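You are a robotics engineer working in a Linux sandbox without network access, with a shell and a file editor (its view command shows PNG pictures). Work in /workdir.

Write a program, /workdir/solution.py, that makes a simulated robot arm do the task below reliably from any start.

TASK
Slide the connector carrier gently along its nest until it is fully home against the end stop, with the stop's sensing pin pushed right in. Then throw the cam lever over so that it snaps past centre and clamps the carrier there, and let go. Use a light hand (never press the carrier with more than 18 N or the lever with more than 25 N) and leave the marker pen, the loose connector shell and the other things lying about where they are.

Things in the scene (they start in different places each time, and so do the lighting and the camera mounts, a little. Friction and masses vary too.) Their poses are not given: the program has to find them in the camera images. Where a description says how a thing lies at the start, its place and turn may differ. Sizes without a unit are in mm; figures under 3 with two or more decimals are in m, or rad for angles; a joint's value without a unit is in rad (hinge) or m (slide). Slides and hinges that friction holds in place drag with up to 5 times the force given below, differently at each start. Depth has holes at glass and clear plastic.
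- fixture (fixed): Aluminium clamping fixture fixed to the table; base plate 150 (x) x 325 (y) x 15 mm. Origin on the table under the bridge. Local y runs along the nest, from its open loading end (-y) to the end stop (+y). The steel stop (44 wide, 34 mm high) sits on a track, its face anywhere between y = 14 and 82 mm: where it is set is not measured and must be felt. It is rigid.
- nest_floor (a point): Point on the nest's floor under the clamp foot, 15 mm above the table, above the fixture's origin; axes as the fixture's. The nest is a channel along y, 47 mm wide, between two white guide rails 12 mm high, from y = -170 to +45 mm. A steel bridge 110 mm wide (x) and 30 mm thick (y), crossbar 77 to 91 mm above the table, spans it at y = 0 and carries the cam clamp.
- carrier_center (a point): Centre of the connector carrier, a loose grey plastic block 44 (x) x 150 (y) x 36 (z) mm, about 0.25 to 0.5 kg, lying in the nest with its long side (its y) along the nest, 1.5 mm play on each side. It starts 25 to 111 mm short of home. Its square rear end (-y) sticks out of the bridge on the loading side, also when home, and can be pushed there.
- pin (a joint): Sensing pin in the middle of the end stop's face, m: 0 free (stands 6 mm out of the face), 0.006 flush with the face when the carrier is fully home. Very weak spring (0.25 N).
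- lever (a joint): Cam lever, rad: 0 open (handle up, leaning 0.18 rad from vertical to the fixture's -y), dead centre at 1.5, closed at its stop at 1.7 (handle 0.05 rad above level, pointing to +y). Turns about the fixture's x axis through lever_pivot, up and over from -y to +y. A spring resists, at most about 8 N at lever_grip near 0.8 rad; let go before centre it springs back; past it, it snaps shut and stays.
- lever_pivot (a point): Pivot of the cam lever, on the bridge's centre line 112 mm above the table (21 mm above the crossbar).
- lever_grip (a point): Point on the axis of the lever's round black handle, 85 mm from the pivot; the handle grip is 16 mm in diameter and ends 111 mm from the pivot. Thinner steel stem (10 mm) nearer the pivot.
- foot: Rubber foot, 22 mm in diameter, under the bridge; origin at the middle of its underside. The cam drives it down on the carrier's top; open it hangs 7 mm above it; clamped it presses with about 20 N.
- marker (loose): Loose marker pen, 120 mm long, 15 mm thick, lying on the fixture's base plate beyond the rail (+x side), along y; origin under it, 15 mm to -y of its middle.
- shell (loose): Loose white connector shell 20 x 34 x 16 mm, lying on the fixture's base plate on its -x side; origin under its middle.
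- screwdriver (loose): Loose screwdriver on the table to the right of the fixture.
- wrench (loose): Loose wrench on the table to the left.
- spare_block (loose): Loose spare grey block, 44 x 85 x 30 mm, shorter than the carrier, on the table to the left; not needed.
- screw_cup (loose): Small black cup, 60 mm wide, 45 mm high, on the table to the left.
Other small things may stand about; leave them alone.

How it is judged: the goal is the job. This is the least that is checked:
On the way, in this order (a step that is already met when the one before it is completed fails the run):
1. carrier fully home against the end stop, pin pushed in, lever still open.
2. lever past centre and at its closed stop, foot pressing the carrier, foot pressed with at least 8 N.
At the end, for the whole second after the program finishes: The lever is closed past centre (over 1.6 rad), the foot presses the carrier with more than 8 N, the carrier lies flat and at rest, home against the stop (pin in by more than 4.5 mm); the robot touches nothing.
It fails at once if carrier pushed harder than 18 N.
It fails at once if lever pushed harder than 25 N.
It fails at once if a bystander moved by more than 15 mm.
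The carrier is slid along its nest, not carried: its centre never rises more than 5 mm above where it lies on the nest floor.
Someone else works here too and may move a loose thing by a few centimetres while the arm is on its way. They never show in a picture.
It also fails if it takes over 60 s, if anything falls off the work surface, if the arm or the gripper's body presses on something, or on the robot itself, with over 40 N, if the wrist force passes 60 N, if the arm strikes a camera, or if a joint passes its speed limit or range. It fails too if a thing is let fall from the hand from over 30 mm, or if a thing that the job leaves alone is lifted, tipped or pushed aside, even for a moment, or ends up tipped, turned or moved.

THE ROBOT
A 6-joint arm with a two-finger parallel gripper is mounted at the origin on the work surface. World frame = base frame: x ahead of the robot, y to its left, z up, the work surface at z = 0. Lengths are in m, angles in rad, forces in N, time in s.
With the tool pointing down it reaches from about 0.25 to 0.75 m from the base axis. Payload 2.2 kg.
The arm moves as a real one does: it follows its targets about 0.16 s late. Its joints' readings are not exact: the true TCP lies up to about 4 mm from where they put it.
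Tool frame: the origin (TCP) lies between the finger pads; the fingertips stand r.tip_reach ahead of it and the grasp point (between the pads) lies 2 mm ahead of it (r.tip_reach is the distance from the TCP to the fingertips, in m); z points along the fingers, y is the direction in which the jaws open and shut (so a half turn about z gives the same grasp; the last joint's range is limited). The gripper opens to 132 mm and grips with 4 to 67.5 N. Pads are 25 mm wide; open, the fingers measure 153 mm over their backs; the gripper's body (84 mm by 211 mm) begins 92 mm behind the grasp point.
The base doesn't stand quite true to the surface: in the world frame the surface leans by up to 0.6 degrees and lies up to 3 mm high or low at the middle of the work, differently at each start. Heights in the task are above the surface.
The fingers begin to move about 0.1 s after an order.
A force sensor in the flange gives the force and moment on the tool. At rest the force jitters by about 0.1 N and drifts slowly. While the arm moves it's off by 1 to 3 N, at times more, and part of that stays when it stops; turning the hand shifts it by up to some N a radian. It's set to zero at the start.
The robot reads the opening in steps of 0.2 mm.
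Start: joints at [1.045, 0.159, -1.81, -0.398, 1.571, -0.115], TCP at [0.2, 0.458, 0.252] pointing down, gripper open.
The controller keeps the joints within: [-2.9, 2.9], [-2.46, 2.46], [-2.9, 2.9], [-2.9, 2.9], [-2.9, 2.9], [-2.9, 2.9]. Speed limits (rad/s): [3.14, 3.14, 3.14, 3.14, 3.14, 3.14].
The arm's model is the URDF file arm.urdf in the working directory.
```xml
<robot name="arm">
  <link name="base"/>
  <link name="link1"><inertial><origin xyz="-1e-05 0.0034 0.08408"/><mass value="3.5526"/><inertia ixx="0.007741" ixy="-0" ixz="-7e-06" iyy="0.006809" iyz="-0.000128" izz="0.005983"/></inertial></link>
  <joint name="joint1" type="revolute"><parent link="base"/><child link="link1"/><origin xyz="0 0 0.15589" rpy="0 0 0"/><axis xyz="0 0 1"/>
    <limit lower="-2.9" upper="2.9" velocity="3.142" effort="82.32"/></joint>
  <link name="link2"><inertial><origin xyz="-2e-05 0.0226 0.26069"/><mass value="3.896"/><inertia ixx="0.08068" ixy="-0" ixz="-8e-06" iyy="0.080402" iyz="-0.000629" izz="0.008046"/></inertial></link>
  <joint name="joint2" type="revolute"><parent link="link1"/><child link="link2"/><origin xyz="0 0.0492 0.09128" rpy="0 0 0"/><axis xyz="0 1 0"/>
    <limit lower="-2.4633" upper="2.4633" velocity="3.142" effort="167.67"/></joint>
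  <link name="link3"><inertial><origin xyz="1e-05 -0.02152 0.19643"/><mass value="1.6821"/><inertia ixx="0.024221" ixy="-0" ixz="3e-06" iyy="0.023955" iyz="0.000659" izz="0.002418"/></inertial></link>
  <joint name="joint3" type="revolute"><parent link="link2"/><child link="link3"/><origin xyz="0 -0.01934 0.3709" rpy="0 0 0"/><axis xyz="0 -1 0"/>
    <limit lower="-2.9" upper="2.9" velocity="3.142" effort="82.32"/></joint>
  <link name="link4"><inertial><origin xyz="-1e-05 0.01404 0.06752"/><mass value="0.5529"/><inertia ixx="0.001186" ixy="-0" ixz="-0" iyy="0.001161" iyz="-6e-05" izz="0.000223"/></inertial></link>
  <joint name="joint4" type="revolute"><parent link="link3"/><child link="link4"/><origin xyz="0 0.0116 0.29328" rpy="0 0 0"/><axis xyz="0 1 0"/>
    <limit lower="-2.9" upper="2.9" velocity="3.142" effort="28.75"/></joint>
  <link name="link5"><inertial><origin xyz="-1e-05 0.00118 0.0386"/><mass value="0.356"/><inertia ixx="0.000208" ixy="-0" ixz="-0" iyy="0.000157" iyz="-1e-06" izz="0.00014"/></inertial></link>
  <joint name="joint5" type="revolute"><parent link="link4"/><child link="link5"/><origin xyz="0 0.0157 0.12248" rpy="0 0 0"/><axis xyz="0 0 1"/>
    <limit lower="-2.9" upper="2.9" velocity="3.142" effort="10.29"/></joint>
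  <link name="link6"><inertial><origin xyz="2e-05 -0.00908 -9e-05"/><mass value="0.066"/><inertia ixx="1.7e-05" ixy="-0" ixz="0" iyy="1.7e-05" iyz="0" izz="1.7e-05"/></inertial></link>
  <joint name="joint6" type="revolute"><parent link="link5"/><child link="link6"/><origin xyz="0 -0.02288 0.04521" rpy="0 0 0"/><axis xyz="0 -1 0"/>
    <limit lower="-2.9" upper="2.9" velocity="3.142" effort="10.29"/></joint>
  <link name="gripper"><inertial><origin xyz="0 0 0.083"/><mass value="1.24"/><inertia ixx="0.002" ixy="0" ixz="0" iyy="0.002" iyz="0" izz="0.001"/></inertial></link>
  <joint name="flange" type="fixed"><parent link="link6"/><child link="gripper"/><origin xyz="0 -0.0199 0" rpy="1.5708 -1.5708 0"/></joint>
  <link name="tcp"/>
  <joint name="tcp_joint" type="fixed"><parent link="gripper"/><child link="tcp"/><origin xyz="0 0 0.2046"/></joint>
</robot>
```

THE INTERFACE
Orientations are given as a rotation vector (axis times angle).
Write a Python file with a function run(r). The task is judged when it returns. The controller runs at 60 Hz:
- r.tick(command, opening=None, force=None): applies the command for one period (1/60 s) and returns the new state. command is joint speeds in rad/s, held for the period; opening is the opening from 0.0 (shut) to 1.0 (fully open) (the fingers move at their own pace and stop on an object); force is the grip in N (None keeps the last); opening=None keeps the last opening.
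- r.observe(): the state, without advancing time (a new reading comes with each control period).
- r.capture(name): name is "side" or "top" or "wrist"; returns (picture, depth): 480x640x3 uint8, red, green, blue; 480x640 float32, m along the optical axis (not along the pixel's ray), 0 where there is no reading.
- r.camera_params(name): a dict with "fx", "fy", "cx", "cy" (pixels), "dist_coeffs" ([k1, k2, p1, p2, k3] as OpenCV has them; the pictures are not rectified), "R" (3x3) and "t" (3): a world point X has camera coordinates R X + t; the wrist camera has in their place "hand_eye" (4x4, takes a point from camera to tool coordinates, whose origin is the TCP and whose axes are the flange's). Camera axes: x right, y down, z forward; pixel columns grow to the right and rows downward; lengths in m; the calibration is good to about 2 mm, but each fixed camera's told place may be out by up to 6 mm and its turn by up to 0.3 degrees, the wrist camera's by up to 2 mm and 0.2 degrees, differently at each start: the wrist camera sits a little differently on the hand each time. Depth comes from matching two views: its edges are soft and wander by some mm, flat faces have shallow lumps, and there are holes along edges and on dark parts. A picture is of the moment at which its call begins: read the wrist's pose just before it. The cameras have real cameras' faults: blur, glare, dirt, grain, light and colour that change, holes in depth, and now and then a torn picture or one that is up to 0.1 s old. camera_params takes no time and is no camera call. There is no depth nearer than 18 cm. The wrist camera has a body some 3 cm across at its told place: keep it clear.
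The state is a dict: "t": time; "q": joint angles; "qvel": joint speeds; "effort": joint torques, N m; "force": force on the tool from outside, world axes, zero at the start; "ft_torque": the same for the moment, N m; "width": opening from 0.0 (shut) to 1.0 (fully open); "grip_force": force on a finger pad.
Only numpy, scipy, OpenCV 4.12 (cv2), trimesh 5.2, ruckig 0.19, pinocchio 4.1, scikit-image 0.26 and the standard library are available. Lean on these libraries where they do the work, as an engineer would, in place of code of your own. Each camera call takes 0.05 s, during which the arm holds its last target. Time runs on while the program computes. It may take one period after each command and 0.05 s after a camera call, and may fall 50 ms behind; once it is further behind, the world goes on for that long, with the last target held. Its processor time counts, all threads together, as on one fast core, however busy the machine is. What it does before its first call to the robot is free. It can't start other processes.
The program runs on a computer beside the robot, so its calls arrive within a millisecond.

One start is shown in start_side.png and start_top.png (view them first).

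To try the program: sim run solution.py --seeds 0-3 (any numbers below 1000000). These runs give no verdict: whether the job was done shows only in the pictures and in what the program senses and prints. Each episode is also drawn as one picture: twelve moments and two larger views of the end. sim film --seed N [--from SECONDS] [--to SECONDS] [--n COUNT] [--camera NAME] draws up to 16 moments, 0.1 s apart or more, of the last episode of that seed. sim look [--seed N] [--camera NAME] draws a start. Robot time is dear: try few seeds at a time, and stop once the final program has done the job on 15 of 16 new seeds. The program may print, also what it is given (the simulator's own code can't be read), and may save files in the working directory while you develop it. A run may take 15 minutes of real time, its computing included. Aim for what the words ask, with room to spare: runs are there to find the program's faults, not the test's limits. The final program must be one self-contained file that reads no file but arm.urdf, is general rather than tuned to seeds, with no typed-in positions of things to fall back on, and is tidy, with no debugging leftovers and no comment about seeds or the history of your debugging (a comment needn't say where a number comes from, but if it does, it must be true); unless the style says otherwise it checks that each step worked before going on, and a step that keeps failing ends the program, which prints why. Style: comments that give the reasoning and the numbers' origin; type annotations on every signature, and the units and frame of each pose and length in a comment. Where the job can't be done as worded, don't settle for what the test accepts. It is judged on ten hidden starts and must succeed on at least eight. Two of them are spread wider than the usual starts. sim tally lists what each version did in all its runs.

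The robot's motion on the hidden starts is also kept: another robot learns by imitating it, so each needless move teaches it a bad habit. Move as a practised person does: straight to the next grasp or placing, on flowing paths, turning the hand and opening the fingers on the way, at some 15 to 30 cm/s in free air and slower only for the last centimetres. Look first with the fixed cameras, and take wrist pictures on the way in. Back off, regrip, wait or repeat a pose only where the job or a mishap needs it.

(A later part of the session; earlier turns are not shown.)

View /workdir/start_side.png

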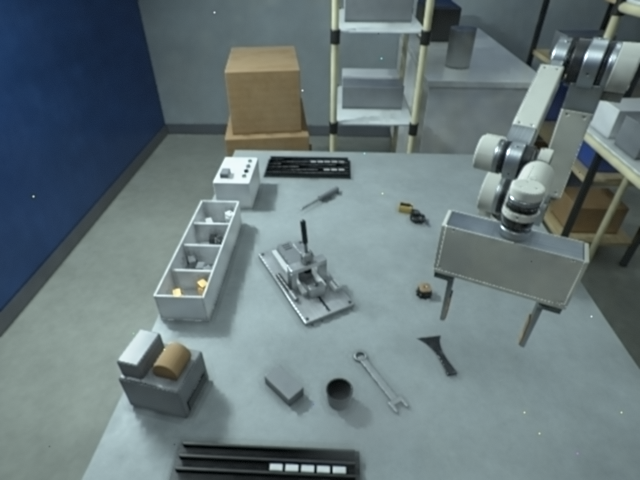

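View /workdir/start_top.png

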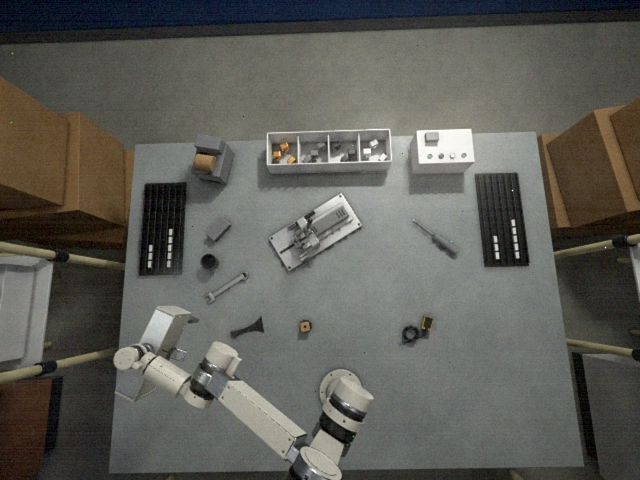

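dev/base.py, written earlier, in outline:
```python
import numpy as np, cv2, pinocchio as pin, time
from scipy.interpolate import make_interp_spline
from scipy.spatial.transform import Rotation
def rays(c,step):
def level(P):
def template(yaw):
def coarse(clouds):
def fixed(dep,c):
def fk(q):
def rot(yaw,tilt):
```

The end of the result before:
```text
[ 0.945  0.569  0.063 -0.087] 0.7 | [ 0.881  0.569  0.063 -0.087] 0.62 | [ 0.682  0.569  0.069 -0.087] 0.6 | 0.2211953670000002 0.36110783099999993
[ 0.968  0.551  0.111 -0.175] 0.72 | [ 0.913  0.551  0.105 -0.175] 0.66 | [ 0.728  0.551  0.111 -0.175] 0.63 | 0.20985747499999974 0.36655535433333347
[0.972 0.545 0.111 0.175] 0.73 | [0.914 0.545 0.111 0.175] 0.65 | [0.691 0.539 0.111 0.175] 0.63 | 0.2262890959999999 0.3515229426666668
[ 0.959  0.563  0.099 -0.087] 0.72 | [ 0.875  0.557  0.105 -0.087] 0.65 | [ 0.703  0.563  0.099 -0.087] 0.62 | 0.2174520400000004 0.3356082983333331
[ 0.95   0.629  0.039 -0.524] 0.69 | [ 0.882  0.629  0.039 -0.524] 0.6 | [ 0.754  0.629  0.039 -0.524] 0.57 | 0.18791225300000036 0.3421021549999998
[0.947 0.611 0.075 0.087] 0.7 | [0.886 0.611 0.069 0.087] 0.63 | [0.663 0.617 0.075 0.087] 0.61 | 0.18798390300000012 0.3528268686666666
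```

```bash
cd /workdir; cat > dev/e1.py <<'E'
exec(open('/workdir/dev/base.py').read())
import pickle
def run(r):
    L=[];I=[]
    C=[]
    for n in('top','side'):
        im,dep=r.capture(n);c=r.camera_params(n);C.append(fixed(dep,c)[0]);I.append((n,im,dep,c,r.observe()))
    res=np.array(coarse(C));_,x,y,yaw=res[res[:,0].argmax()]
    s=r.tick(np.zeros(6));qc=s['q'].copy();T=fk(qc)
    Rf=Rotation.from_euler('z',yaw).as_matrix()
    def W(yf,z,tilt=.38,xf=0): return np.r_[Rf@[xf,yf,z]+[x,y,0],yaw,tilt]
    p0=np.r_[T[:3,:3]@NOSE+T[:3,3],np.arctan2(-T[0,0],T[1,0]),0]
    def go(ps,ts,caps,lead):
        nonlocal qc,s
        z=[(1,np.zeros(5)),(2,np.zeros(5))]
        sp=make_interp_spline(ts,np.array(ps),k=5,bc_type=(z,z));t0=r.observe()['t'];caps=list(caps)
        while True:
            t=r.observe()['t']-t0+DT
            cap=caps and t>caps[0]
            q=ik(sp(min(t+(1.5*DT if cap and lead else 0),ts[-1])),qc);s=r.tick((q-qc)/DT,0.,20);qc=q;L.append((s,qc))
            if cap:
                caps.pop(0);s=r.observe();im,dep=r.capture('wrist');I.append(('wrist',im,dep,r.camera_params('wrist'),s))
            if t>ts[-1]+.6:break
    go([p0,W(-.13,.235,.3,-.04),W(-.21,.09)],[0,2.4,3.6],[1.6,2.0,2.4,2.8,3.2,4.1],True)
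    go([W(-.21,.09),W(-.12,.2)],[0,1.],[.5,1.5],False)
    go([W(-.12,.2),W(-.05,.2)],[0,.7],[1.2],False)
    pickle.dump(dict(L=L,I=I,f=(x,y,yaw)),open(f'/workdir/data/e1_{x:.3f}.pkl','wb'))
E
sim run dev/e1.py --seeds 0 ; sim run dev/e1.py --seeds 4; ls . data
```

```text
seed 0: ran (8.96 s, 0.41 s of it while the program computed)
  peaks (forces smoothed over 0.04 s; joint_speed as a share of its limit): {'wrist_N': 1.58, 'joint_speed': 0.49}
seed 0 drawn, picture: /workdir/pics/film_7_0.png
1 run
seed 4: ran (8.88 s, 0.33 s of it while the program computed)
  peaks (forces smoothed over 0.04 s; joint_speed as a share of its limit): {'wrist_N': 1.82, 'joint_speed': 0.35}
seed 4 drawn, picture: /workdir/pics/film_8_4.png
1 run
.:
arm.urdf
data
dev
pics
start_side.png
start_top.png

data:
cap_1799224520.43.pkl
cap_1799224520.55.pkl
cap_1799224520.61.pkl
cap_1799224520.71.pkl
cap_1799224524.37.pkl
cap_1799224524.50.pkl
e1_0.545.pkl
e1_0.629.pkl
```

```bash
cd /workdir; cat > dev/t2.py <<'E'
from base import *
import pickle,glob
try:
    import matplotlib; print('mpl ok')
except Exception as e: print(e)
for n,f in enumerate(sorted(glob.glob('data/e1*'))):
    d=pickle.load(open(f,'rb'));x,y,yaw=d['f'];Rf=Rotation.from_euler('z',yaw).as_matrix();ims=[];hs=[]
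    for name,im,dep,c,s in d['I'][2:]:
        T=fk(s['q'])@c['hand_eye'];dd_=dep.ravel();P=(rays(c,1)*dd_[:,None])[dd_>0]@T[:3,:3].T+T[:3,3];P=(P-[x,y,0])@Rf
        print(s['t'],level(P).round(4))
        H=np.full((400,200),-1.);i=((.16-P[:,1])/.001).astype(int);j=((P[:,0]+.1)/.001).astype(int);k=(i>=0)&(i<400)&(j>=0)&(j<200)
        np.maximum.at(H,(i[k],j[k]),P[k,2]);z=cv2.applyColorMap(np.clip((H+.01)/.13*255,0,255).astype(np.uint8),cv2.COLORMAP_TURBO); z[H<-.5]=0
        hs.append(z);ims.append(im[...,::-1])
    cv2.imwrite(f'pics/i{n}.png',np.vstack([np.hstack(ims[i:i+3]) for i in(0,3,6)]));cv2.imwrite(f'pics/h{n}.png',np.hstack(hs))
cv2.imwrite('pics/h.png',np.vstack([cv2.imread(f'pics/h{n}.png') for n in(0,1)]))
L=d['L'];t=np.array([s['t'] for s,_ in L]);pa=np.array([fk(s['q'])[:3,3] for s,_ in L]);pc=np.array([fk(q)[:3,3] for _,q in L])
for i in range(1,len(t),3): print(round(t[i],3),(pc[i]*1000).round(1),(pa[i]*1000).round(1),round(np.linalg.norm(pa[i]-pa[i-1])/(t[i]-t[i-1])*1000),L[i][0]['force'].round(1),round(L[i][0]['width'],3))
E
python3 dev/t2.py
```

View /workdir/pics/i0.png

View /workdir/pics/h.png

View /workdir/pics/film_7_0.png

```text
No module named 'matplotlib'
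2.1417 [-0.0068  0.0171 -0.0003]
2.5417 [-0.0036  0.0145 -0.0003]
2.9417 [-0.0029  0.008   0.0024]
3.3417 [-0.0026  0.0177 -0.0101]
3.7417 [-0.0014  0.0085  0.0032]
4.6417 [-0.0014  0.0087  0.0033]
5.2583 [-0.0014  0.0084  0.0032]
6.2583 [-0.0017  0.0079  0.0029]
7.5583 [-0.0022  0.0079  0.0026]
2.0667 [-0.0086  0.0023 -0.002 ]
2.4667 [-0.0068 -0.0057 -0.0021]
2.8667 [-0.0062 -0.004  -0.0014]
3.2667 [-0.0056 -0.0031 -0.0006]
3.6667 [-0.0058 -0.0016 -0.0042]
4.5667 [-0.0056 -0.0035  0.0001]
5.1833 [-0.0056 -0.0034 -0.0001]
6.1833 [-0.005  -0.0032 -0.0006]
7.4833 [-0.0043 -0.004  -0.0005]
0.483 [199.5 458.1 251.8] [199.6 458.3 252. ] 6 [ 0.2  0.4 -0.1] 1.0
0.533 [199.6 458.  251.8] [199.6 458.3 252.1] 1 [-0.   0.4 -0. ] 1.0
0.583 [199.8 457.7 252. ] [199.6 458.3 252.1] 1 [0.4 0.3 0. ] 0.975
0.633 [200.3 457.1 252.3] [199.6 458.3 252. ] 0 [0.1 0.4 0.2] 0.899
0.683 [201.1 456.1 252.7] [199.6 458.3 252.1] 0 [ 0.1  1.  -0. ] 0.802
0.733 [202.3 454.6 253.4] [199.6 458.3 252.1] 0 [-0.   0.6  0.2] 0.699
0.783 [204.  452.6 254.4] [199.8 458.2 252.5] 19 [ 0.6  0.5 -0.5] 0.593
0.833 [206.2 449.9 255.6] [200.8 457.8 253.7] 41 [ 0.6  0.4 -0.7] 0.486
0.883 [208.8 446.6 257.1] [202.4 456.7 255.3] 53 [ 0.6  1.8 -0.6] 0.38
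0.933 [212.1 442.6 258.8] [204.3 454.5 256.5] 68 [0.2 1.8 0.1] 0.273
0.983 [215.9 437.8 260.9] [206.7 451.6 257.7] 85 [ 0.3  1.  -0.3] 0.167
1.033 [220.3 432.2 263.2] [209.7 448.1 259.1] 103 [-0.   1.1 -0.2] 0.067
1.083 [225.3 425.8 265.7] [213.2 444.  261. ] 120 [0.3 1.7 0.5] 0.024
1.133 [230.9 418.6 268.5] [217.2 439.1 263.1] 140 [ 0.2  2.  -0.2] 0.008
1.183 [237.1 410.6 271.5] [221.5 433.2 265.1] 160 [0.3 1.6 0.2] 0.004
1.233 [243.8 401.8 274.7] [226.5 426.6 267.5] 178 [ 0.6  0.3 -0.7] 0.004
1.283 [251.2 392.3 278. ] [232.1 419.5 270.2] 197 [-0.2  1.5  0. ] 0.004
1.333 [259.  381.9 281.4] [238.3 411.6 273.2] 216 [0.7 1.2 0.4] 0.004
1.383 [267.4 370.8 285. ] [245.  402.9 276.4] 236 [ 1.   1.7 -1.9] 0.004
1.433 [276.2 358.9 288.5] [252.3 393.5 279.7] 254 [ 1.4  1.6 -0.2] 0.004
1.483 [285.4 346.3 292.1] [260.1 383.3 283.1] 273 [ 0.6  0.8 -2.8] 0.004
1.533 [295.1 333.1 295.6] [268.4 372.3 286.6] 290 [-0.3  0.1 -1.3] 0.004
1.583 [305.  319.3 299.1] [277.1 360.6 290.2] 308 [ 0.2  0.2 -0.6] 0.004
1.633 [315.3 304.9 302.4] [286.3 348.2 293.7] 323 [-0.7  0.7 -0.2] 0.004
1.683 [325.9 290.  305.5] [295.9 335.2 297.3] 337 [-0.3  0.6 -0.7] 0.004
1.733 [336.6 274.6 308.4] [305.8 321.6 300.7] 350 [ 0.4  0.3 -1.5] 0.004
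1.783 [347.5 258.8 311. ] [316.  307.3 304.1] 362 [ 1.2  0.8 -0.7] 0.004
1.833 [358.4 242.6 313.3] [326.5 292.6 307.2] 372 [ 1.2  1.8 -0.4] 0.004
1.883 [369.4 226.1 315.3] [337.1 277.4 310.2] 380 [1.  0.7 0.3] 0.004
1.933 [380.4 209.4 316.9] [348.  261.7 312.8] 388 [ 1.2 -0.9 -0.2] 0.004
1.983 [391.3 192.5 318. ] [358.8 245.7 315.2] 393 [1.4 1.2 1.1] 0.004
2.033 [402.  175.5 318.6] [369.5 229.3 316.7] 395 [0.2 0.6 0.7] 0.004
2.133 [423.  141.5 318.3] [389.7 194.7 317.5] 404 [0.  0.6 0.2] 0.004
2.183 [433.  124.5 317.3] [398.9 178.  318.4] 366 [-0.5  1.3  0.7] 0.004
2.233 [442.8 107.7 315.7] [408.3 161.6 318.9] 385 [ 0.1  1.5 -0.4] 0.004
2.283 [452.1  91.  313.5] [418.  144.8 318.6] 393 [-0.8  0.6  0.2] 0.004
2.333 [461.1  74.7 310.6] [428.1 128.  317.9] 393 [-0.3  1.1 -1.1] 0.004
2.383 [469.5  58.6 307.1] [437.9 111.3 316.5] 388 [ 0.8 -0.2 -1.3] 0.004
2.433 [477.5  42.9 303. ] [447.3  94.7 314.4] 382 [ 0.2  0.  -0.6] 0.004
2.533 [491.8  12.8 292.7] [465.1  61.9 308.4] 379 [-0.9 -0.1 -0.3] 0.004
2.583 [498.1  -1.5 286.6] [472.8  46.5 304.3] 338 [ 0.1  0.7 -0.4] 0.004
2.633 [503.7 -15.2 279.9] [480.1  31.7 299.9] 344 [-0.4  0.3  0.9] 0.004
2.683 [508.8 -28.4 272.6] [487.1  16.9 294.8] 343 [-0.6  1.2  0.9] 0.004
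2.733 [513.3 -40.9 264.8] [493.5   2.5 288.9] 335 [1.1 0.6 0. ] 0.004
2.783 [517.1 -52.7 256.5] [499.3 -11.4 282.3] 326 [-0.6 -0.2 -0. ] 0.004
2.833 [520.4 -63.9 247.7] [504.5 -24.6 275.2] 317 [ 1.4  0.2 -0.9] 0.004
2.933 [525.1 -84.2 229.1] [513.7 -49.8 259.8] 309 [-0.2  1.2 -0.3] 0.004
2.983 [526.7 -93.3 219.3] [517.6 -61.3 252.1] 272 [-0.5  1.5 -1.7] 0.004
3.033 [ 527.7 -101.7  209.5] [521.6 -72.1 245. ] 272 [-0.2  0.6 -1.4] 0.004
3.083 [ 528.3 -109.4  199.6] [524.6 -82.4 236.7] 272 [ 0.2  0.5 -1.3] 0.004
3.133 [ 528.5 -116.4  189.7] [526.4 -91.9 227.2] 271 [-0.1  1.7  0.3] 0.004
3.183 [ 528.3 -122.7  180. ] [ 527.5 -100.5  217.2] 264 [ 1.7 -0.1  0.1] 0.004
3.233 [ 527.8 -128.3  170.5] [ 528.2 -108.4  207.2] 253 [ 0.8  0.2 -2. ] 0.004
3.333 [ 526.2 -137.8  152.5] [ 528.5 -122.4  187.4] 241 [ 1.2 -0.6 -1.4] 0.004
3.383 [ 525.1 -141.7  144.2] [ 527.9 -128.1  177.8] 213 [ 1.6  1.2 -1.3] 0.004
3.433 [ 523.9 -145.   136.5] [ 527.4 -133.2  168.9] 202 [ 1.8 -0.3 -1.3] 0.004
3.483 [ 522.7 -147.8  129.5] [ 526.7 -137.9  160.3] 194 [ 0.8  1.  -1.8] 0.004
3.533 [ 521.5 -150.2  123.1] [ 525.7 -141.9  152. ] 183 [ 0.3  0.8 -0.9] 0.004
3.583 [ 520.3 -152.1  117.5] [ 524.5 -145.4  144.1] 169 [ 0.5  0.8 -0.8] 0.004
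3.633 [ 519.3 -153.7  112.6] [ 523.3 -148.4  136.9] 153 [ 0.6  1.1 -2.2] 0.004
3.733 [ 517.5 -155.8  105.2] [ 521.  -153.1  124.6] 129 [ 0.9  0.2 -0.7] 0.004
3.783 [ 516.8 -156.5  102.6] [ 520.  -154.7  119.4] 103 [ 0.4  0.7 -1.3] 0.004
3.833 [ 516.3 -156.9  100.8] [ 519.1 -155.9  114.9] 94 [ 0.3  0.4 -1. ] 0.004
3.883 [ 515.9 -157.2   99.5] [ 518.4 -156.7  110.7] 84 [-0.5  0.2 -2.5] 0.004
3.933 [ 515.7 -157.3   98.8] [ 517.6 -157.2  107.1] 69 [ 0.1 -0.1 -1.2] 0.004
3.983 [ 515.6 -157.4   98.4] [ 516.9 -157.5  104.3] 52 [ 0.2 -0.  -1.4] 0.004
4.033 [ 515.6 -157.4   98.4] [ 516.5 -157.6  102.4] 35 [-0.   0.3 -2. ] 0.004
4.083 [ 515.6 -157.4   98.4] [ 516.3 -157.7  101.1] 21 [-0.3 -0.2 -1.9] 0.004
4.133 [ 515.6 -157.4   98.4] [ 516.2 -157.8  100.4] 12 [ 0.4 -0.3 -1. ] 0.004
4.183 [ 515.6 -157.4   98.4] [ 516.2 -157.8  100. ] 6 [-0.4 -0.3 -0.7] 0.004
4.233 [ 515.6 -157.4   98.4] [ 516.2 -157.8   99.8] 4 [ 0.3 -0.1 -0.9] 0.004
4.283 [ 515.6 -157.4   98.4] [ 516.2 -157.7   99.6] 3 [ 0.4 -0.4 -1.2] 0.004
4.333 [ 515.6 -157.4   98.4] [ 516.2 -157.7   99.5] 2 [ 0.4  0.1 -1.2] 0.004
4.383 [ 515.6 -157.4   98.4] [ 516.2 -157.7   99.4] 3 [-0.  -0.1 -1.2] 0.004
4.433 [ 515.6 -157.4   98.4] [ 516.1 -157.7   99.3] 2 [ 0.3 -0.2 -0.9] 0.004
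4.483 [ 515.6 -157.4   98.4] [ 516.1 -157.7   99.3] 2 [-0.1 -0.3 -1.1] 0.004
4.533 [ 515.6 -157.4   98.4] [ 516.1 -157.6   99.2] 1 [ 0.2 -0.1 -1.2] 0.004
4.633 [ 515.6 -157.4   98.4] [ 516.1 -157.6   99.1] 1 [ 0.3  0.1 -0.9] 0.004
4.683 [ 515.6 -157.4   98.4] [ 516.1 -157.6   99.1] 1 [ 0.4 -0.2 -1.5] 0.004
4.733 [ 515.7 -157.2   98.7] [ 516.1 -157.6   99.1] 0 [ 0.2  0.3 -1. ] 0.004
4.783 [ 516.2 -156.4   99.8] [ 516.1 -157.6   99.1] 0 [-0.   0.1 -0.8] 0.004
4.833 [ 517.2 -154.6  102.3] [ 516.1 -157.6   99.1] 0 [ 0.3 -0.1 -1.1] 0.004
4.883 [ 518.8 -151.8  106.2] [ 516.1 -157.6   99.1] 0 [-0.2 -0.2 -1.1] 0.004
4.933 [ 521.1 -147.9  111.8] [ 516.  -157.6   99.1] 6 [ 0.3 -0.2 -0.4] 0.004
4.983 [ 524.  -142.9  118.8] [ 515.2 -156.    99.5] 52 [-0.6 -0.9 -2.3] 0.004
5.033 [ 527.4 -137.   127.1] [ 515.4 -152.8  102. ] 102 [-1.2 -0.1 -3.5] 0.004
5.083 [ 531.2 -130.4  136.5] [ 517.7 -148.9  107.7] 167 [-0.4  1.7 -3.4] 0.004
5.133 [ 535.3 -123.3  146.5] [ 521.4 -144.3  115.6] 212 [-0.   0.7 -2.3] 0.004
5.183 [ 539.5 -116.   156.8] [ 525.5 -138.8  124.4] 228 [ 0.2 -0.3 -2.2] 0.004
5.283 [ 547.6 -102.   176.6] [ 533.4 -126.8  142.6] 216 [ 0.1  0.3 -1. ] 0.004
5.333 [551.2 -95.8 185.3] [ 536.9 -120.3  151.1] 238 [-0.1 -1.  -2.5] 0.004
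5.383 [554.2 -90.5 192.8] [ 540.9 -113.1  160.9] 265 [-1.3  0.1 -2.4] 0.004
5.433 [556.7 -86.2 198.8] [ 545.4 -106.2  171.1] 260 [-0.9  1.  -2.4] 0.004
5.483 [558.5 -83.1 203.3] [ 549.5 -100.   180.6] 231 [ 0.6 -0.1 -2. ] 0.004
5.533 [559.7 -81.  206.3] [552.8 -94.5 188.5] 192 [ 0.5  0.7 -2.2] 0.004
5.583 [560.4 -79.9 207.8] [555.4 -90.  194.9] 152 [ 1.   1.4 -0.7] 0.004
5.633 [560.6 -79.5 208.3] [557.3 -86.4 199.7] 115 [ 0.9  0.9 -1.2] 0.004
5.683 [560.6 -79.5 208.4] [558.7 -83.7 203.2] 83 [ 0.5  0.9 -0.9] 0.004
5.733 [560.6 -79.5 208.4] [559.5 -82.1 205.4] 48 [ 0.4  0.  -1.1] 0.004
5.783 [560.6 -79.5 208.4] [560.  -81.1 206.7] 26 [-0.   0.5 -1.8] 0.004
5.833 [560.6 -79.5 208.4] [560.2 -80.5 207.3] 14 [ 0.1 -0.2 -1.5] 0.004
5.883 [560.6 -79.5 208.4] [560.2 -80.2 207.6] 8 [-0.3  0.  -1.8] 0.004
5.933 [560.6 -79.5 208.4] [560.3 -80.  207.8] 6 [-0.5  0.1 -1.7] 0.004
5.983 [560.6 -79.5 208.4] [560.4 -79.9 208.1] 6 [-0.1 -0.1 -1.7] 0.004
6.033 [560.6 -79.5 208.4] [560.5 -79.8 208.3] 5 [ 0.4  0.1 -2.1] 0.004
6.083 [560.6 -79.5 208.4] [560.6 -79.8 208.5] 3 [ 0.2  0.1 -2.2] 0.004
6.133 [560.6 -79.5 208.4] [560.7 -79.7 208.6] 3 [ 0.   0.4 -2.3] 0.004
6.183 [560.6 -79.5 208.4] [560.8 -79.7 208.7] 2 [ 0.2 -0.2 -2. ] 0.004
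6.283 [560.6 -79.5 208.4] [560.8 -79.7 208.9] 1 [-0.4 -0.4 -1.8] 0.004
6.333 [560.7 -79.3 208.4] [560.8 -79.6 209. ] 1 [-0.2 -0.3 -1.8] 0.004
6.383 [561.4 -78.1 208.4] [560.9 -79.6 209. ] 2 [ 0.2 -0.7 -1.7] 0.004
6.433 [563.  -75.3 208.4] [560.9 -79.4 209. ] 6 [-0.4 -1.1 -2.1] 0.004
6.483 [565.7 -70.7 208.4] [561.2 -78.7 209.2] 22 [-0.5 -0.7 -2.4] 0.004
6.533 [569.2 -64.5 208.4] [561.9 -77.  209.7] 48 [-0.1 -0.7 -2.1] 0.004
6.583 [573.5 -57.2 208.4] [563.2 -73.8 210.7] 83 [-1.6 -0.6 -2.2] 0.004
6.633 [578.1 -49.2 208.4] [565.9 -69.4 211.9] 119 [-0.7 -1.3 -1.4] 0.004
6.683 [582.7 -41.1 208.4] [569.8 -63.8 212.6] 147 [-1.1 -0.9 -1.2] 0.004
6.733 [587.  -33.8 208.4] [574.  -57.  212.4] 166 [-0.5  1.1 -1.1] 0.004
6.783 [590.5 -27.6 208.4] [578.2 -49.5 211.8] 173 [-0.5 -0.1 -2.5] 0.004
6.833 [593.2 -23.1 208.4] [582.3 -42.  211.5] 169 [ 0.4  0.5 -1.9] 0.004
6.883 [594.8 -20.3 208.4] [586.1 -35.1 211.3] 154 [ 0.8  1.  -1.6] 0.004
6.933 [595.5 -19.  208.4] [589.6 -29.2 211.1] 127 [ 1.4  1.5 -0.7] 0.004
6.983 [595.6 -18.9 208.4] [592.1 -24.7 210.7] 93 [ 1.7  0.6 -1.5] 0.004
7.033 [595.6 -18.9 208.4] [593.8 -21.6 210.2] 59 [-0.1  0.6 -1.5] 0.004
7.083 [595.6 -18.9 208.4] [594.7 -20.  209.8] 31 [ 0.4  0.1 -1.8] 0.004
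7.133 [595.6 -18.9 208.4] [595.2 -19.2 209.5] 14 [ 0.4 -0.2 -1.6] 0.004
7.183 [595.6 -18.9 208.4] [595.5 -18.9 209.4] 5 [ 0.8 -0.1 -1.5] 0.004
7.233 [595.6 -18.9 208.4] [595.6 -18.9 209.3] 3 [ 0.5  0.1 -1.4] 0.004
7.283 [595.6 -18.9 208.4] [595.7 -19.  209.3] 2 [ 0.7 -0.1 -1.6] 0.004
7.333 [595.6 -18.9 208.4] [595.8 -19.  209.3] 1 [ 0.8  0.  -1.3] 0.004
7.383 [595.6 -18.9 208.4] [595.8 -19.  209.3] 1 [ 0.4  0.1 -1.7] 0.004
7.433 [595.6 -18.9 208.4] [595.9 -19.  209.3] 1 [ 0.5  0.2 -1.5] 0.004
7.483 [595.6 -18.9 208.4] [595.9 -19.  209.2] 1 [ 0.2 -0.2 -1.2] 0.004
7.583 [595.6 -18.9 208.4] [595.9 -19.  209.2] 1 [ 0.2  0.2 -1.8] 0.004
```

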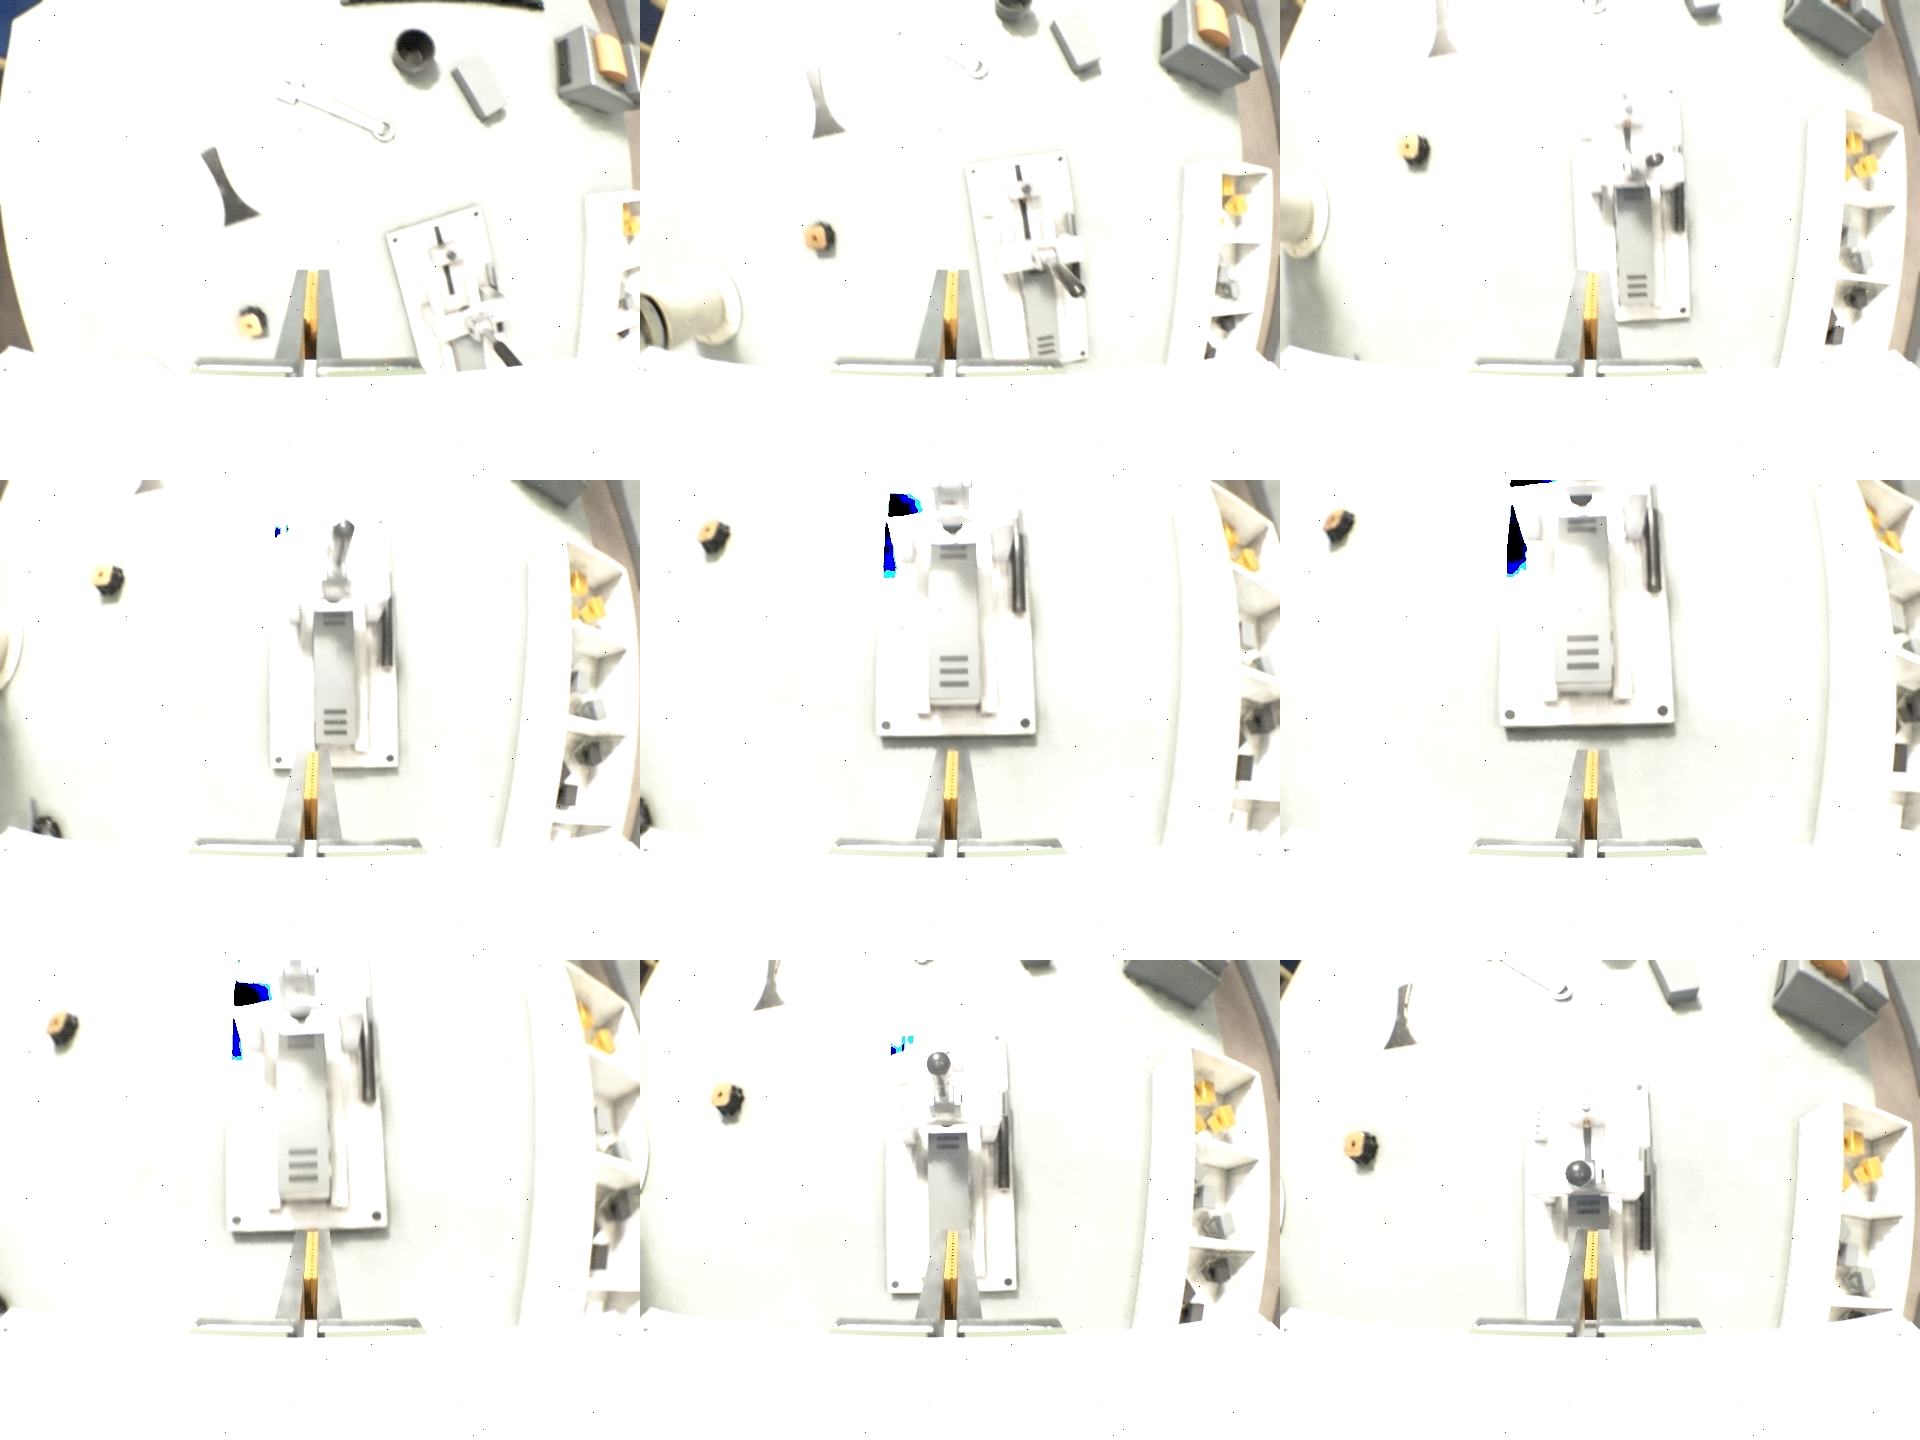

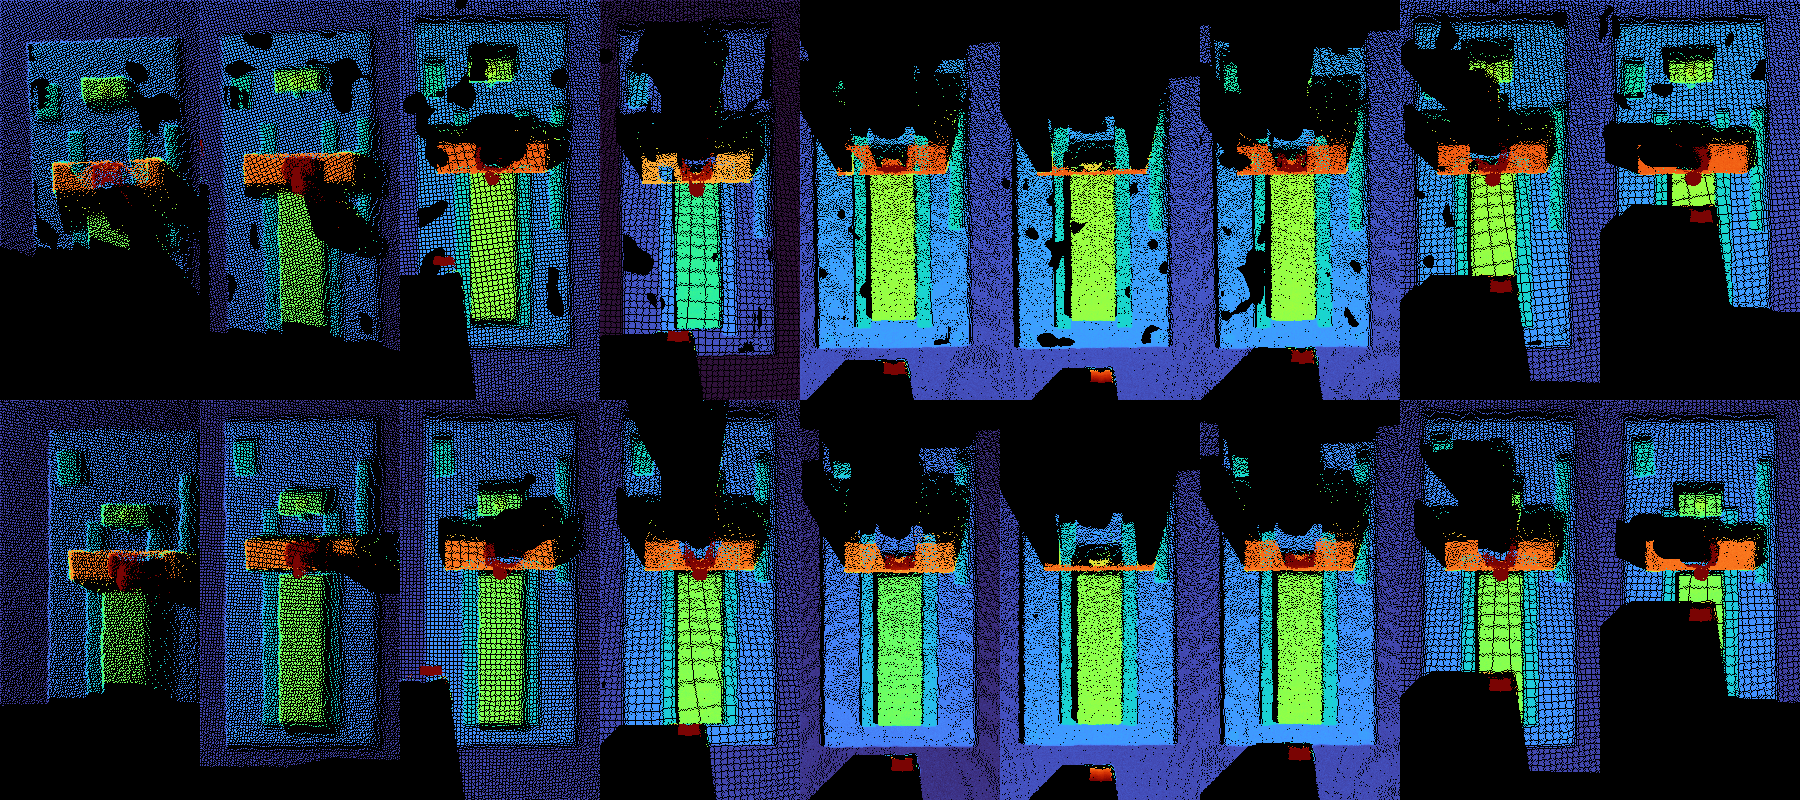

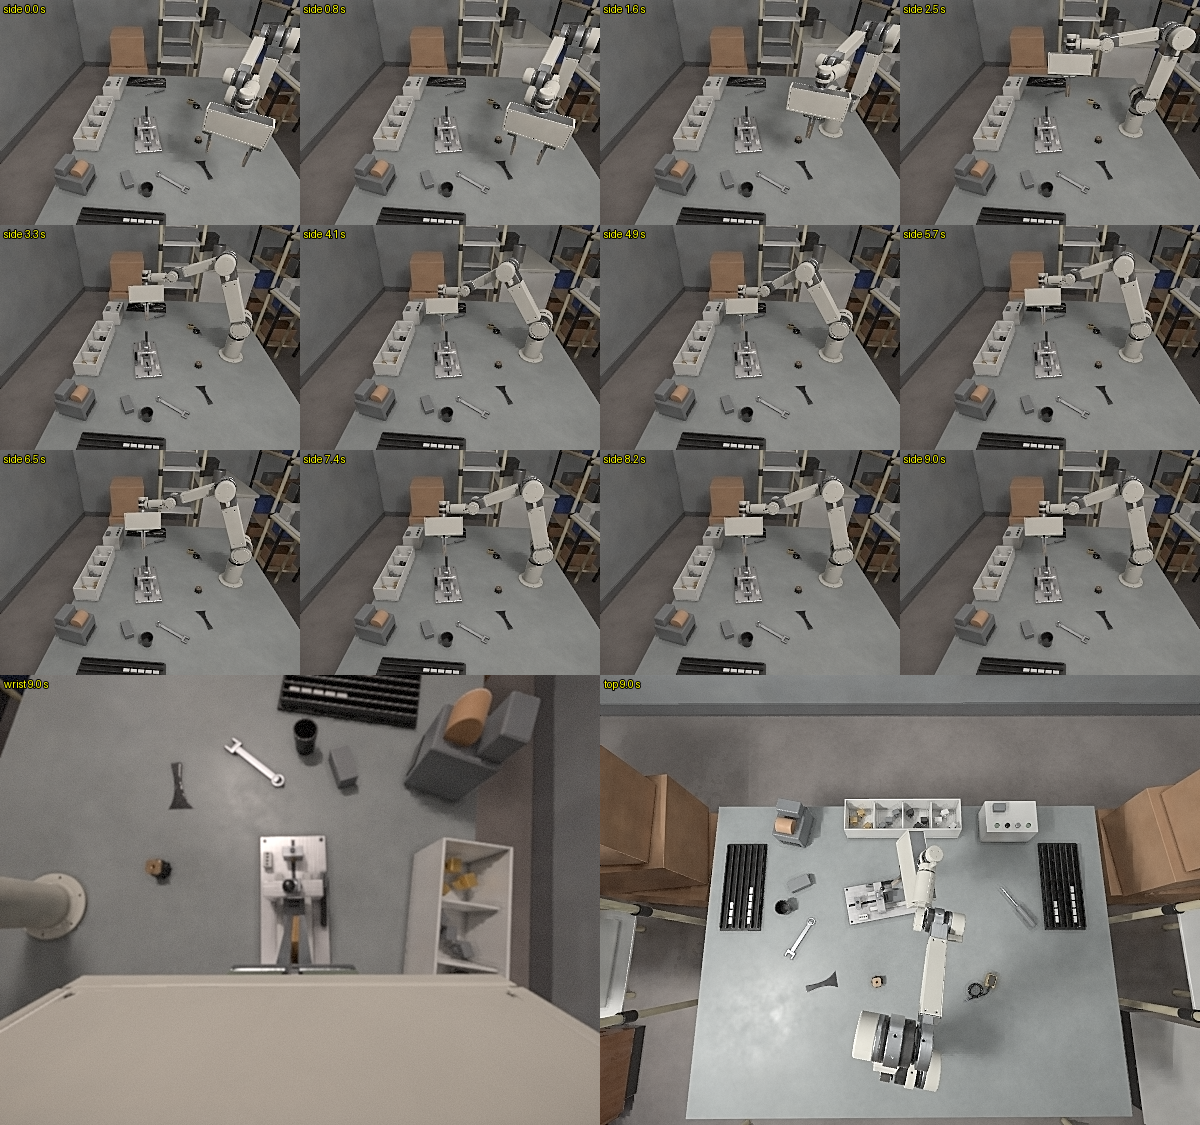

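```bash
cd /workdir; cat > dev/t3.py <<'E'
from base import *
import pickle,glob
def box(xy,b):
    c=np.array([0,(b[1]+b[2])/2]);h=np.array([b[0],(b[2]-b[1])/2]);d=xy-c;e=abs(d)-h
    ax=e[:,0]>e[:,1];return np.where(ax,e[:,0],e[:,1]),np.sign(d)*np.c_[ax,~ax]
PL=(.075,-.19,.135)
def loc(P,f):
    c,s=np.cos(f[2]),np.sin(f[2]);return (P[:,:2]-f[:2])@np.array([[c,-s],[s,c]])
def fit(P,f,soft):
    f=np.array(f,float);xy=loc(P,f);h=P[:,2]
    near=box(xy,PL)[0]
    cls=[(P[(abs(h)<.006)&(near<.03)],PL,-1),(P[(abs(h-.015)<.006)&(near<.03)],PL,1),(P[(abs(h-.051)<.008)&(abs(xy[:,0])<.05)&(xy[:,1]<-.04)&(xy[:,1]>-.2)],(.0225,-1,1),1),(P[(abs(h-.089)<.008)&(near<.03)],(.055,-.015,.015),1)]
    for reach in (.04,.03,.02,.02,.012,.012,.008,.008,.006,.006,.006,.006):
        J=[];R=[]
        for Q,b,sg in cls:
            xy=loc(Q,f);d,n=box(xy,b);d=d*sg+soft;n=n*sg;k=(d>0)&(d<reach);d,n,xy=d[k],n[k],xy[k]
            w=1-(d/reach)**2
            J.append(np.c_[n,n[:,1]*xy[:,0]-n[:,0]*xy[:,1]]*w[:,None]);R.append(d*w)
        J=np.vstack(J);R=np.concatenate(R);st=np.linalg.solve(J.T@J+np.diag([1,1,.01]),J.T@R)*1.5
        c,s=np.cos(f[2]),np.sin(f[2]);f+=[c*st[0]-s*st[1],s*st[0]+c*st[1],st[2]]
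    return f,st
def rep(P,f):
    xy=loc(P,f);x,y=xy.T;h=P[:,2];pc=lambda a,q:np.round(np.percentile(a,q)*1000,1) if len(a)>5 else None
    print('   car',pc(y[(abs(x)<.017)&(abs(h-.051)<.01)&(y<-.03)&(y>-.25)],[.3,1]),'stop',pc(y[(abs(x)<.02)&(abs(h-.047)<.01)&(y>.016)&(y<.13)],[2,50,98]),'plate',pc(y[(abs(x)<.07)&(abs(x)>.04)&(abs(h-.015)<.005)&(abs(y)<.22)],[.3,99.7]),
     'h',pc(h[(abs(x)<.017)&(y<-.05)&(y>-.15)&(h<.07)],50),pc(h[(abs(x)<.05)&(abs(x)>.025)&(abs(y)<.01)&(h>.07)],50),'lev',pc(x[(h>.17)&(abs(y+.02)<.015)&(abs(x)<.02)],50),pc(y[(h>.17)&(abs(y+.02)<.015)&(abs(x)<.02)],50))
for f in sorted(glob.glob('data/e1*')):
    d=pickle.load(open(f,'rb'));f0=np.array(d['f']);L=d['L'];ts=np.array([s['t'] for s,_ in L]);qs=np.array([s['q'] for s,_ in L])
    for name,im,dep,c,s in d['I']:
        t0=time.process_time()
        if name!='wrist': P,pl=fixed(dep,c);soft=.003;v=0
        else:
            T=fk(s['q'])@c['hand_eye'];r_=rays(c,2);t0=time.process_time();dd_=dep[::2,::2].ravel();P0=(r_*dd_[:,None])[dd_>0];P=P0@T[:3,:3].T+T[:3,3];pl=level(P);P[:,2]-=P[:,:2]@pl[:2]+pl[2];soft=.002
            To=fk(np.array([np.interp(s['t']-.1,ts,q) for q in qs.T]))@c['hand_eye'];M=To@np.linalg.inv(T);v=((M@np.r_[f0[:2],0,1])[:3]-np.r_[f0[:2],0])*1000
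        ff,st=fit(P,f0,soft)
        print(name,(ff[:2]*1000).round(1),round(1000*pl@[*ff[:2],1],1),np.degrees(ff[2]).round(2),'v',np.round(v,1),'st',(st*1000).round(2),round(time.process_time()-t0,3));rep(P,ff)
    Q=P0@c['hand_eye'][:3,:3].T+c['hand_eye'][:3,3];Q=Q[(abs(Q[:,1])<.02)&(Q[:,2]<.025)&(abs(Q[:,0])<.02)];print('finger',np.percentile(Q*1000,[1,50,99],axis=0).round(1))
E
python3 dev/t3.py
```

```text
top [545.7 110.8] 2.5 9.82 v 0 st [ 0.   -0.01 -0.02] 0.061
   car [-159.6 -157.6] stop [18.4 84.  96.9] plate [-188.6  135.3] h 51.3 91.4 lev -7.5 -13.3
side [537.5 111.2] -1.2 10.31 v 0 st [ 0.    0.03 -0.04] 0.176
   car [-162.1 -161.8] stop [70.6 92.4 99.6] plate [-189.7  137.2] h 51.0 90.0 lev 1.3 -12.0
wrist [555.   97.7] -0.7 12.26 v [-22.3  20.1   1.7] st [ 0. -0.  0.] 0.032
   car [-71.  -70.9] stop [73.1 87.9 97.4] plate [-88.3 135.1] h 50.7 90.7 lev None None
wrist [545.6 103.6] -0.5 11.47 v [-20.4  21.6   4.2] st [ 0. -0.  0.] 0.031
   car [-158.  -156.3] stop [75.7 86.  97. ] plate [-172.8  134.1] h 50.7 90.7 lev -3.0 -15.2
wrist [537.2 111.3] 2.4 10.75 v [-11.3  17.9  13. ] st [0. 0. 0.] 0.032
   car [-162.  -160.5] stop [ 76.2  84.6 100.3] plate [-186.7  133.2] h 50.6 90.7 lev -2.2 -19.9
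wrist [542.3 102. ] -10.2 11.07 v [-8.  10.5 17.3] st [ 0.  0. -0.] 0.008
   car [-160.  -158.2] stop None plate [-187.1  136.4] h 50.7 90.7 lev -0.0 -22.6
wrist [537.2 110.6] 3.2 10.51 v [-3.8  3.4 12.7] st [-0.  0.  0.] 0.009
   car [-161.1 -160.7] stop None plate [-187.6   96.9] h 50.8 90.7 lev None None
wrist [537.  110.2] 3.3 10.71 v [-0.3  0.1 -0.1] st [0. 0. 0.] 0.01
   car [-160.9 -160.6] stop None plate [-187.7    9.9] h 50.8 90.5 lev None None
wrist [536.8 110. ] 3.2 10.95 v [  2.5 -12.9 -15.8] st [0. 0. 0.] 0.009
   car [-160.6 -160.3] stop [67.6 76.4 78.6] plate [-187.8  113.4] h 50.8 90.8 lev None None
wrist [537.4 110.3] 2.9 10.78 v [-0.1 -0.1 -0.2] st [-0.  0.  0.] 0.008
   car [-116.3 -114.5] stop [77.4 88.3 98.4] plate [-187.5  137.6] h 50.6 90.7 lev 0.8 -21.8
wrist [537.6 110.2] 2.6 11.05 v [ 0. -0.  0.] st [0. 0. 0.] 0.008
   car [-46.2 -46.1] stop [ 76.5  84.7 101.3] plate [-148.4  135.8] h None 90.6 lev 0.8 -19.4
finger [[  9.1  -9.7 -17.8]
 [ 12.5   0.5  -5.3]
 [ 13.5  10.6  16.3]]
top [629.5  36.5] -1.4 -31.07 v 0 st [ 0. -0. -0.] 0.056
   car [-166.5 -164.7] stop [26.  48.6 60.6] plate [-191.1  136.3] h 50.8 89.8 lev -1.8 -14.7
side [634.3  39.6] -3.6 -30.38 v 0 st [-0.01  0.08 -0.07] 0.178
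   car [-176.5 -174.2] stop [34.6 56.  62.5] plate [-192.9  176.9] h 51.8 89.1 lev 0.6 -13.0
wrist [647.8  22.8] -2.2 -30.33 v [-21.8  30.3  -1.7] st [-0. -0. -0.] 0.027
   car [-116.6 -116.4] stop [38.8 50.7 60. ] plate [-132.9  134.2] h 50.8 90.9 lev -4.2 -14.4
wrist [632.3  43.7] -2.1 -29.74 v [-21.3  28.9   3.5] st [ 0. -0.  0.] 0.032
   car [-167.3 -166.6] stop [39.4 49.9 61.9] plate [-190.8  132.3] h 50.7 90.9 lev -4.3 -14.2
wrist [631.2  43.4] -1.4 -29.75 v [-12.8  22.7  12.3] st [0. 0. 0.] 0.032
   car [-167.6 -167.3] stop [39.9 50.7 64.7] plate [-187.9  134.6] h 50.7 90.8 lev -2.4 -18.2
wrist [630.7  42.6] -0.6 -29.92 v [-2.4 13.4 17.8] st [-0.  0. -0.] 0.008
   car [-167.4 -165.5] stop None plate [-188.5  136.4] h 50.9 90.8 lev 0.1 -19.7
wrist [629.8  41.2] -4.2 -29.99 v [ 2.1  5.  12.9] st [-0.  0.  0.] 0.009
   car [-167.8 -167.6] stop None plate [-188.6  108.6] h 50.9 90.8 lev None None
wrist [630.4  43. ] 0.1 -29.91 v [ 0.1 -0.   0.1] st [ 0.    0.   -0.01] 0.009
   car [-168.3 -167.9] stop None plate [-189.2    7. ] h 51.0 90.8 lev None None
wrist [630.6  42.8] -0.1 -29.87 v [ -8.2  -9.9 -16.8] st [-0.  0.  0.] 0.009
   car [-167.9 -167.4] stop None plate [-188.4  111.7] h 50.9 91.0 lev None None
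wrist [630.9  42.5] -0.6 -29.78 v [-0.2 -0.  -0.3] st [-0.    0.    0.01] 0.007
   car [-119.5 -115. ] stop [39.9 56.6 88.2] plate [-188.   136.2] h 50.8 90.9 lev 0.8 -19.9
wrist [631.7  42.6] -0.6 -29.49 v [-0.1  0.   0.1] st [-0.  0. -0.] 0.007
   car [-53.  -51.1] stop [39.7 48.4 62.8] plate [-142.  135.] h None 90.6 lev 1.2 -18.1
finger [[ 11.6 -10.3 -17.3]
 [ 13.9  -0.5  -4.5]
 [ 14.7   9.7  15.2]]
```

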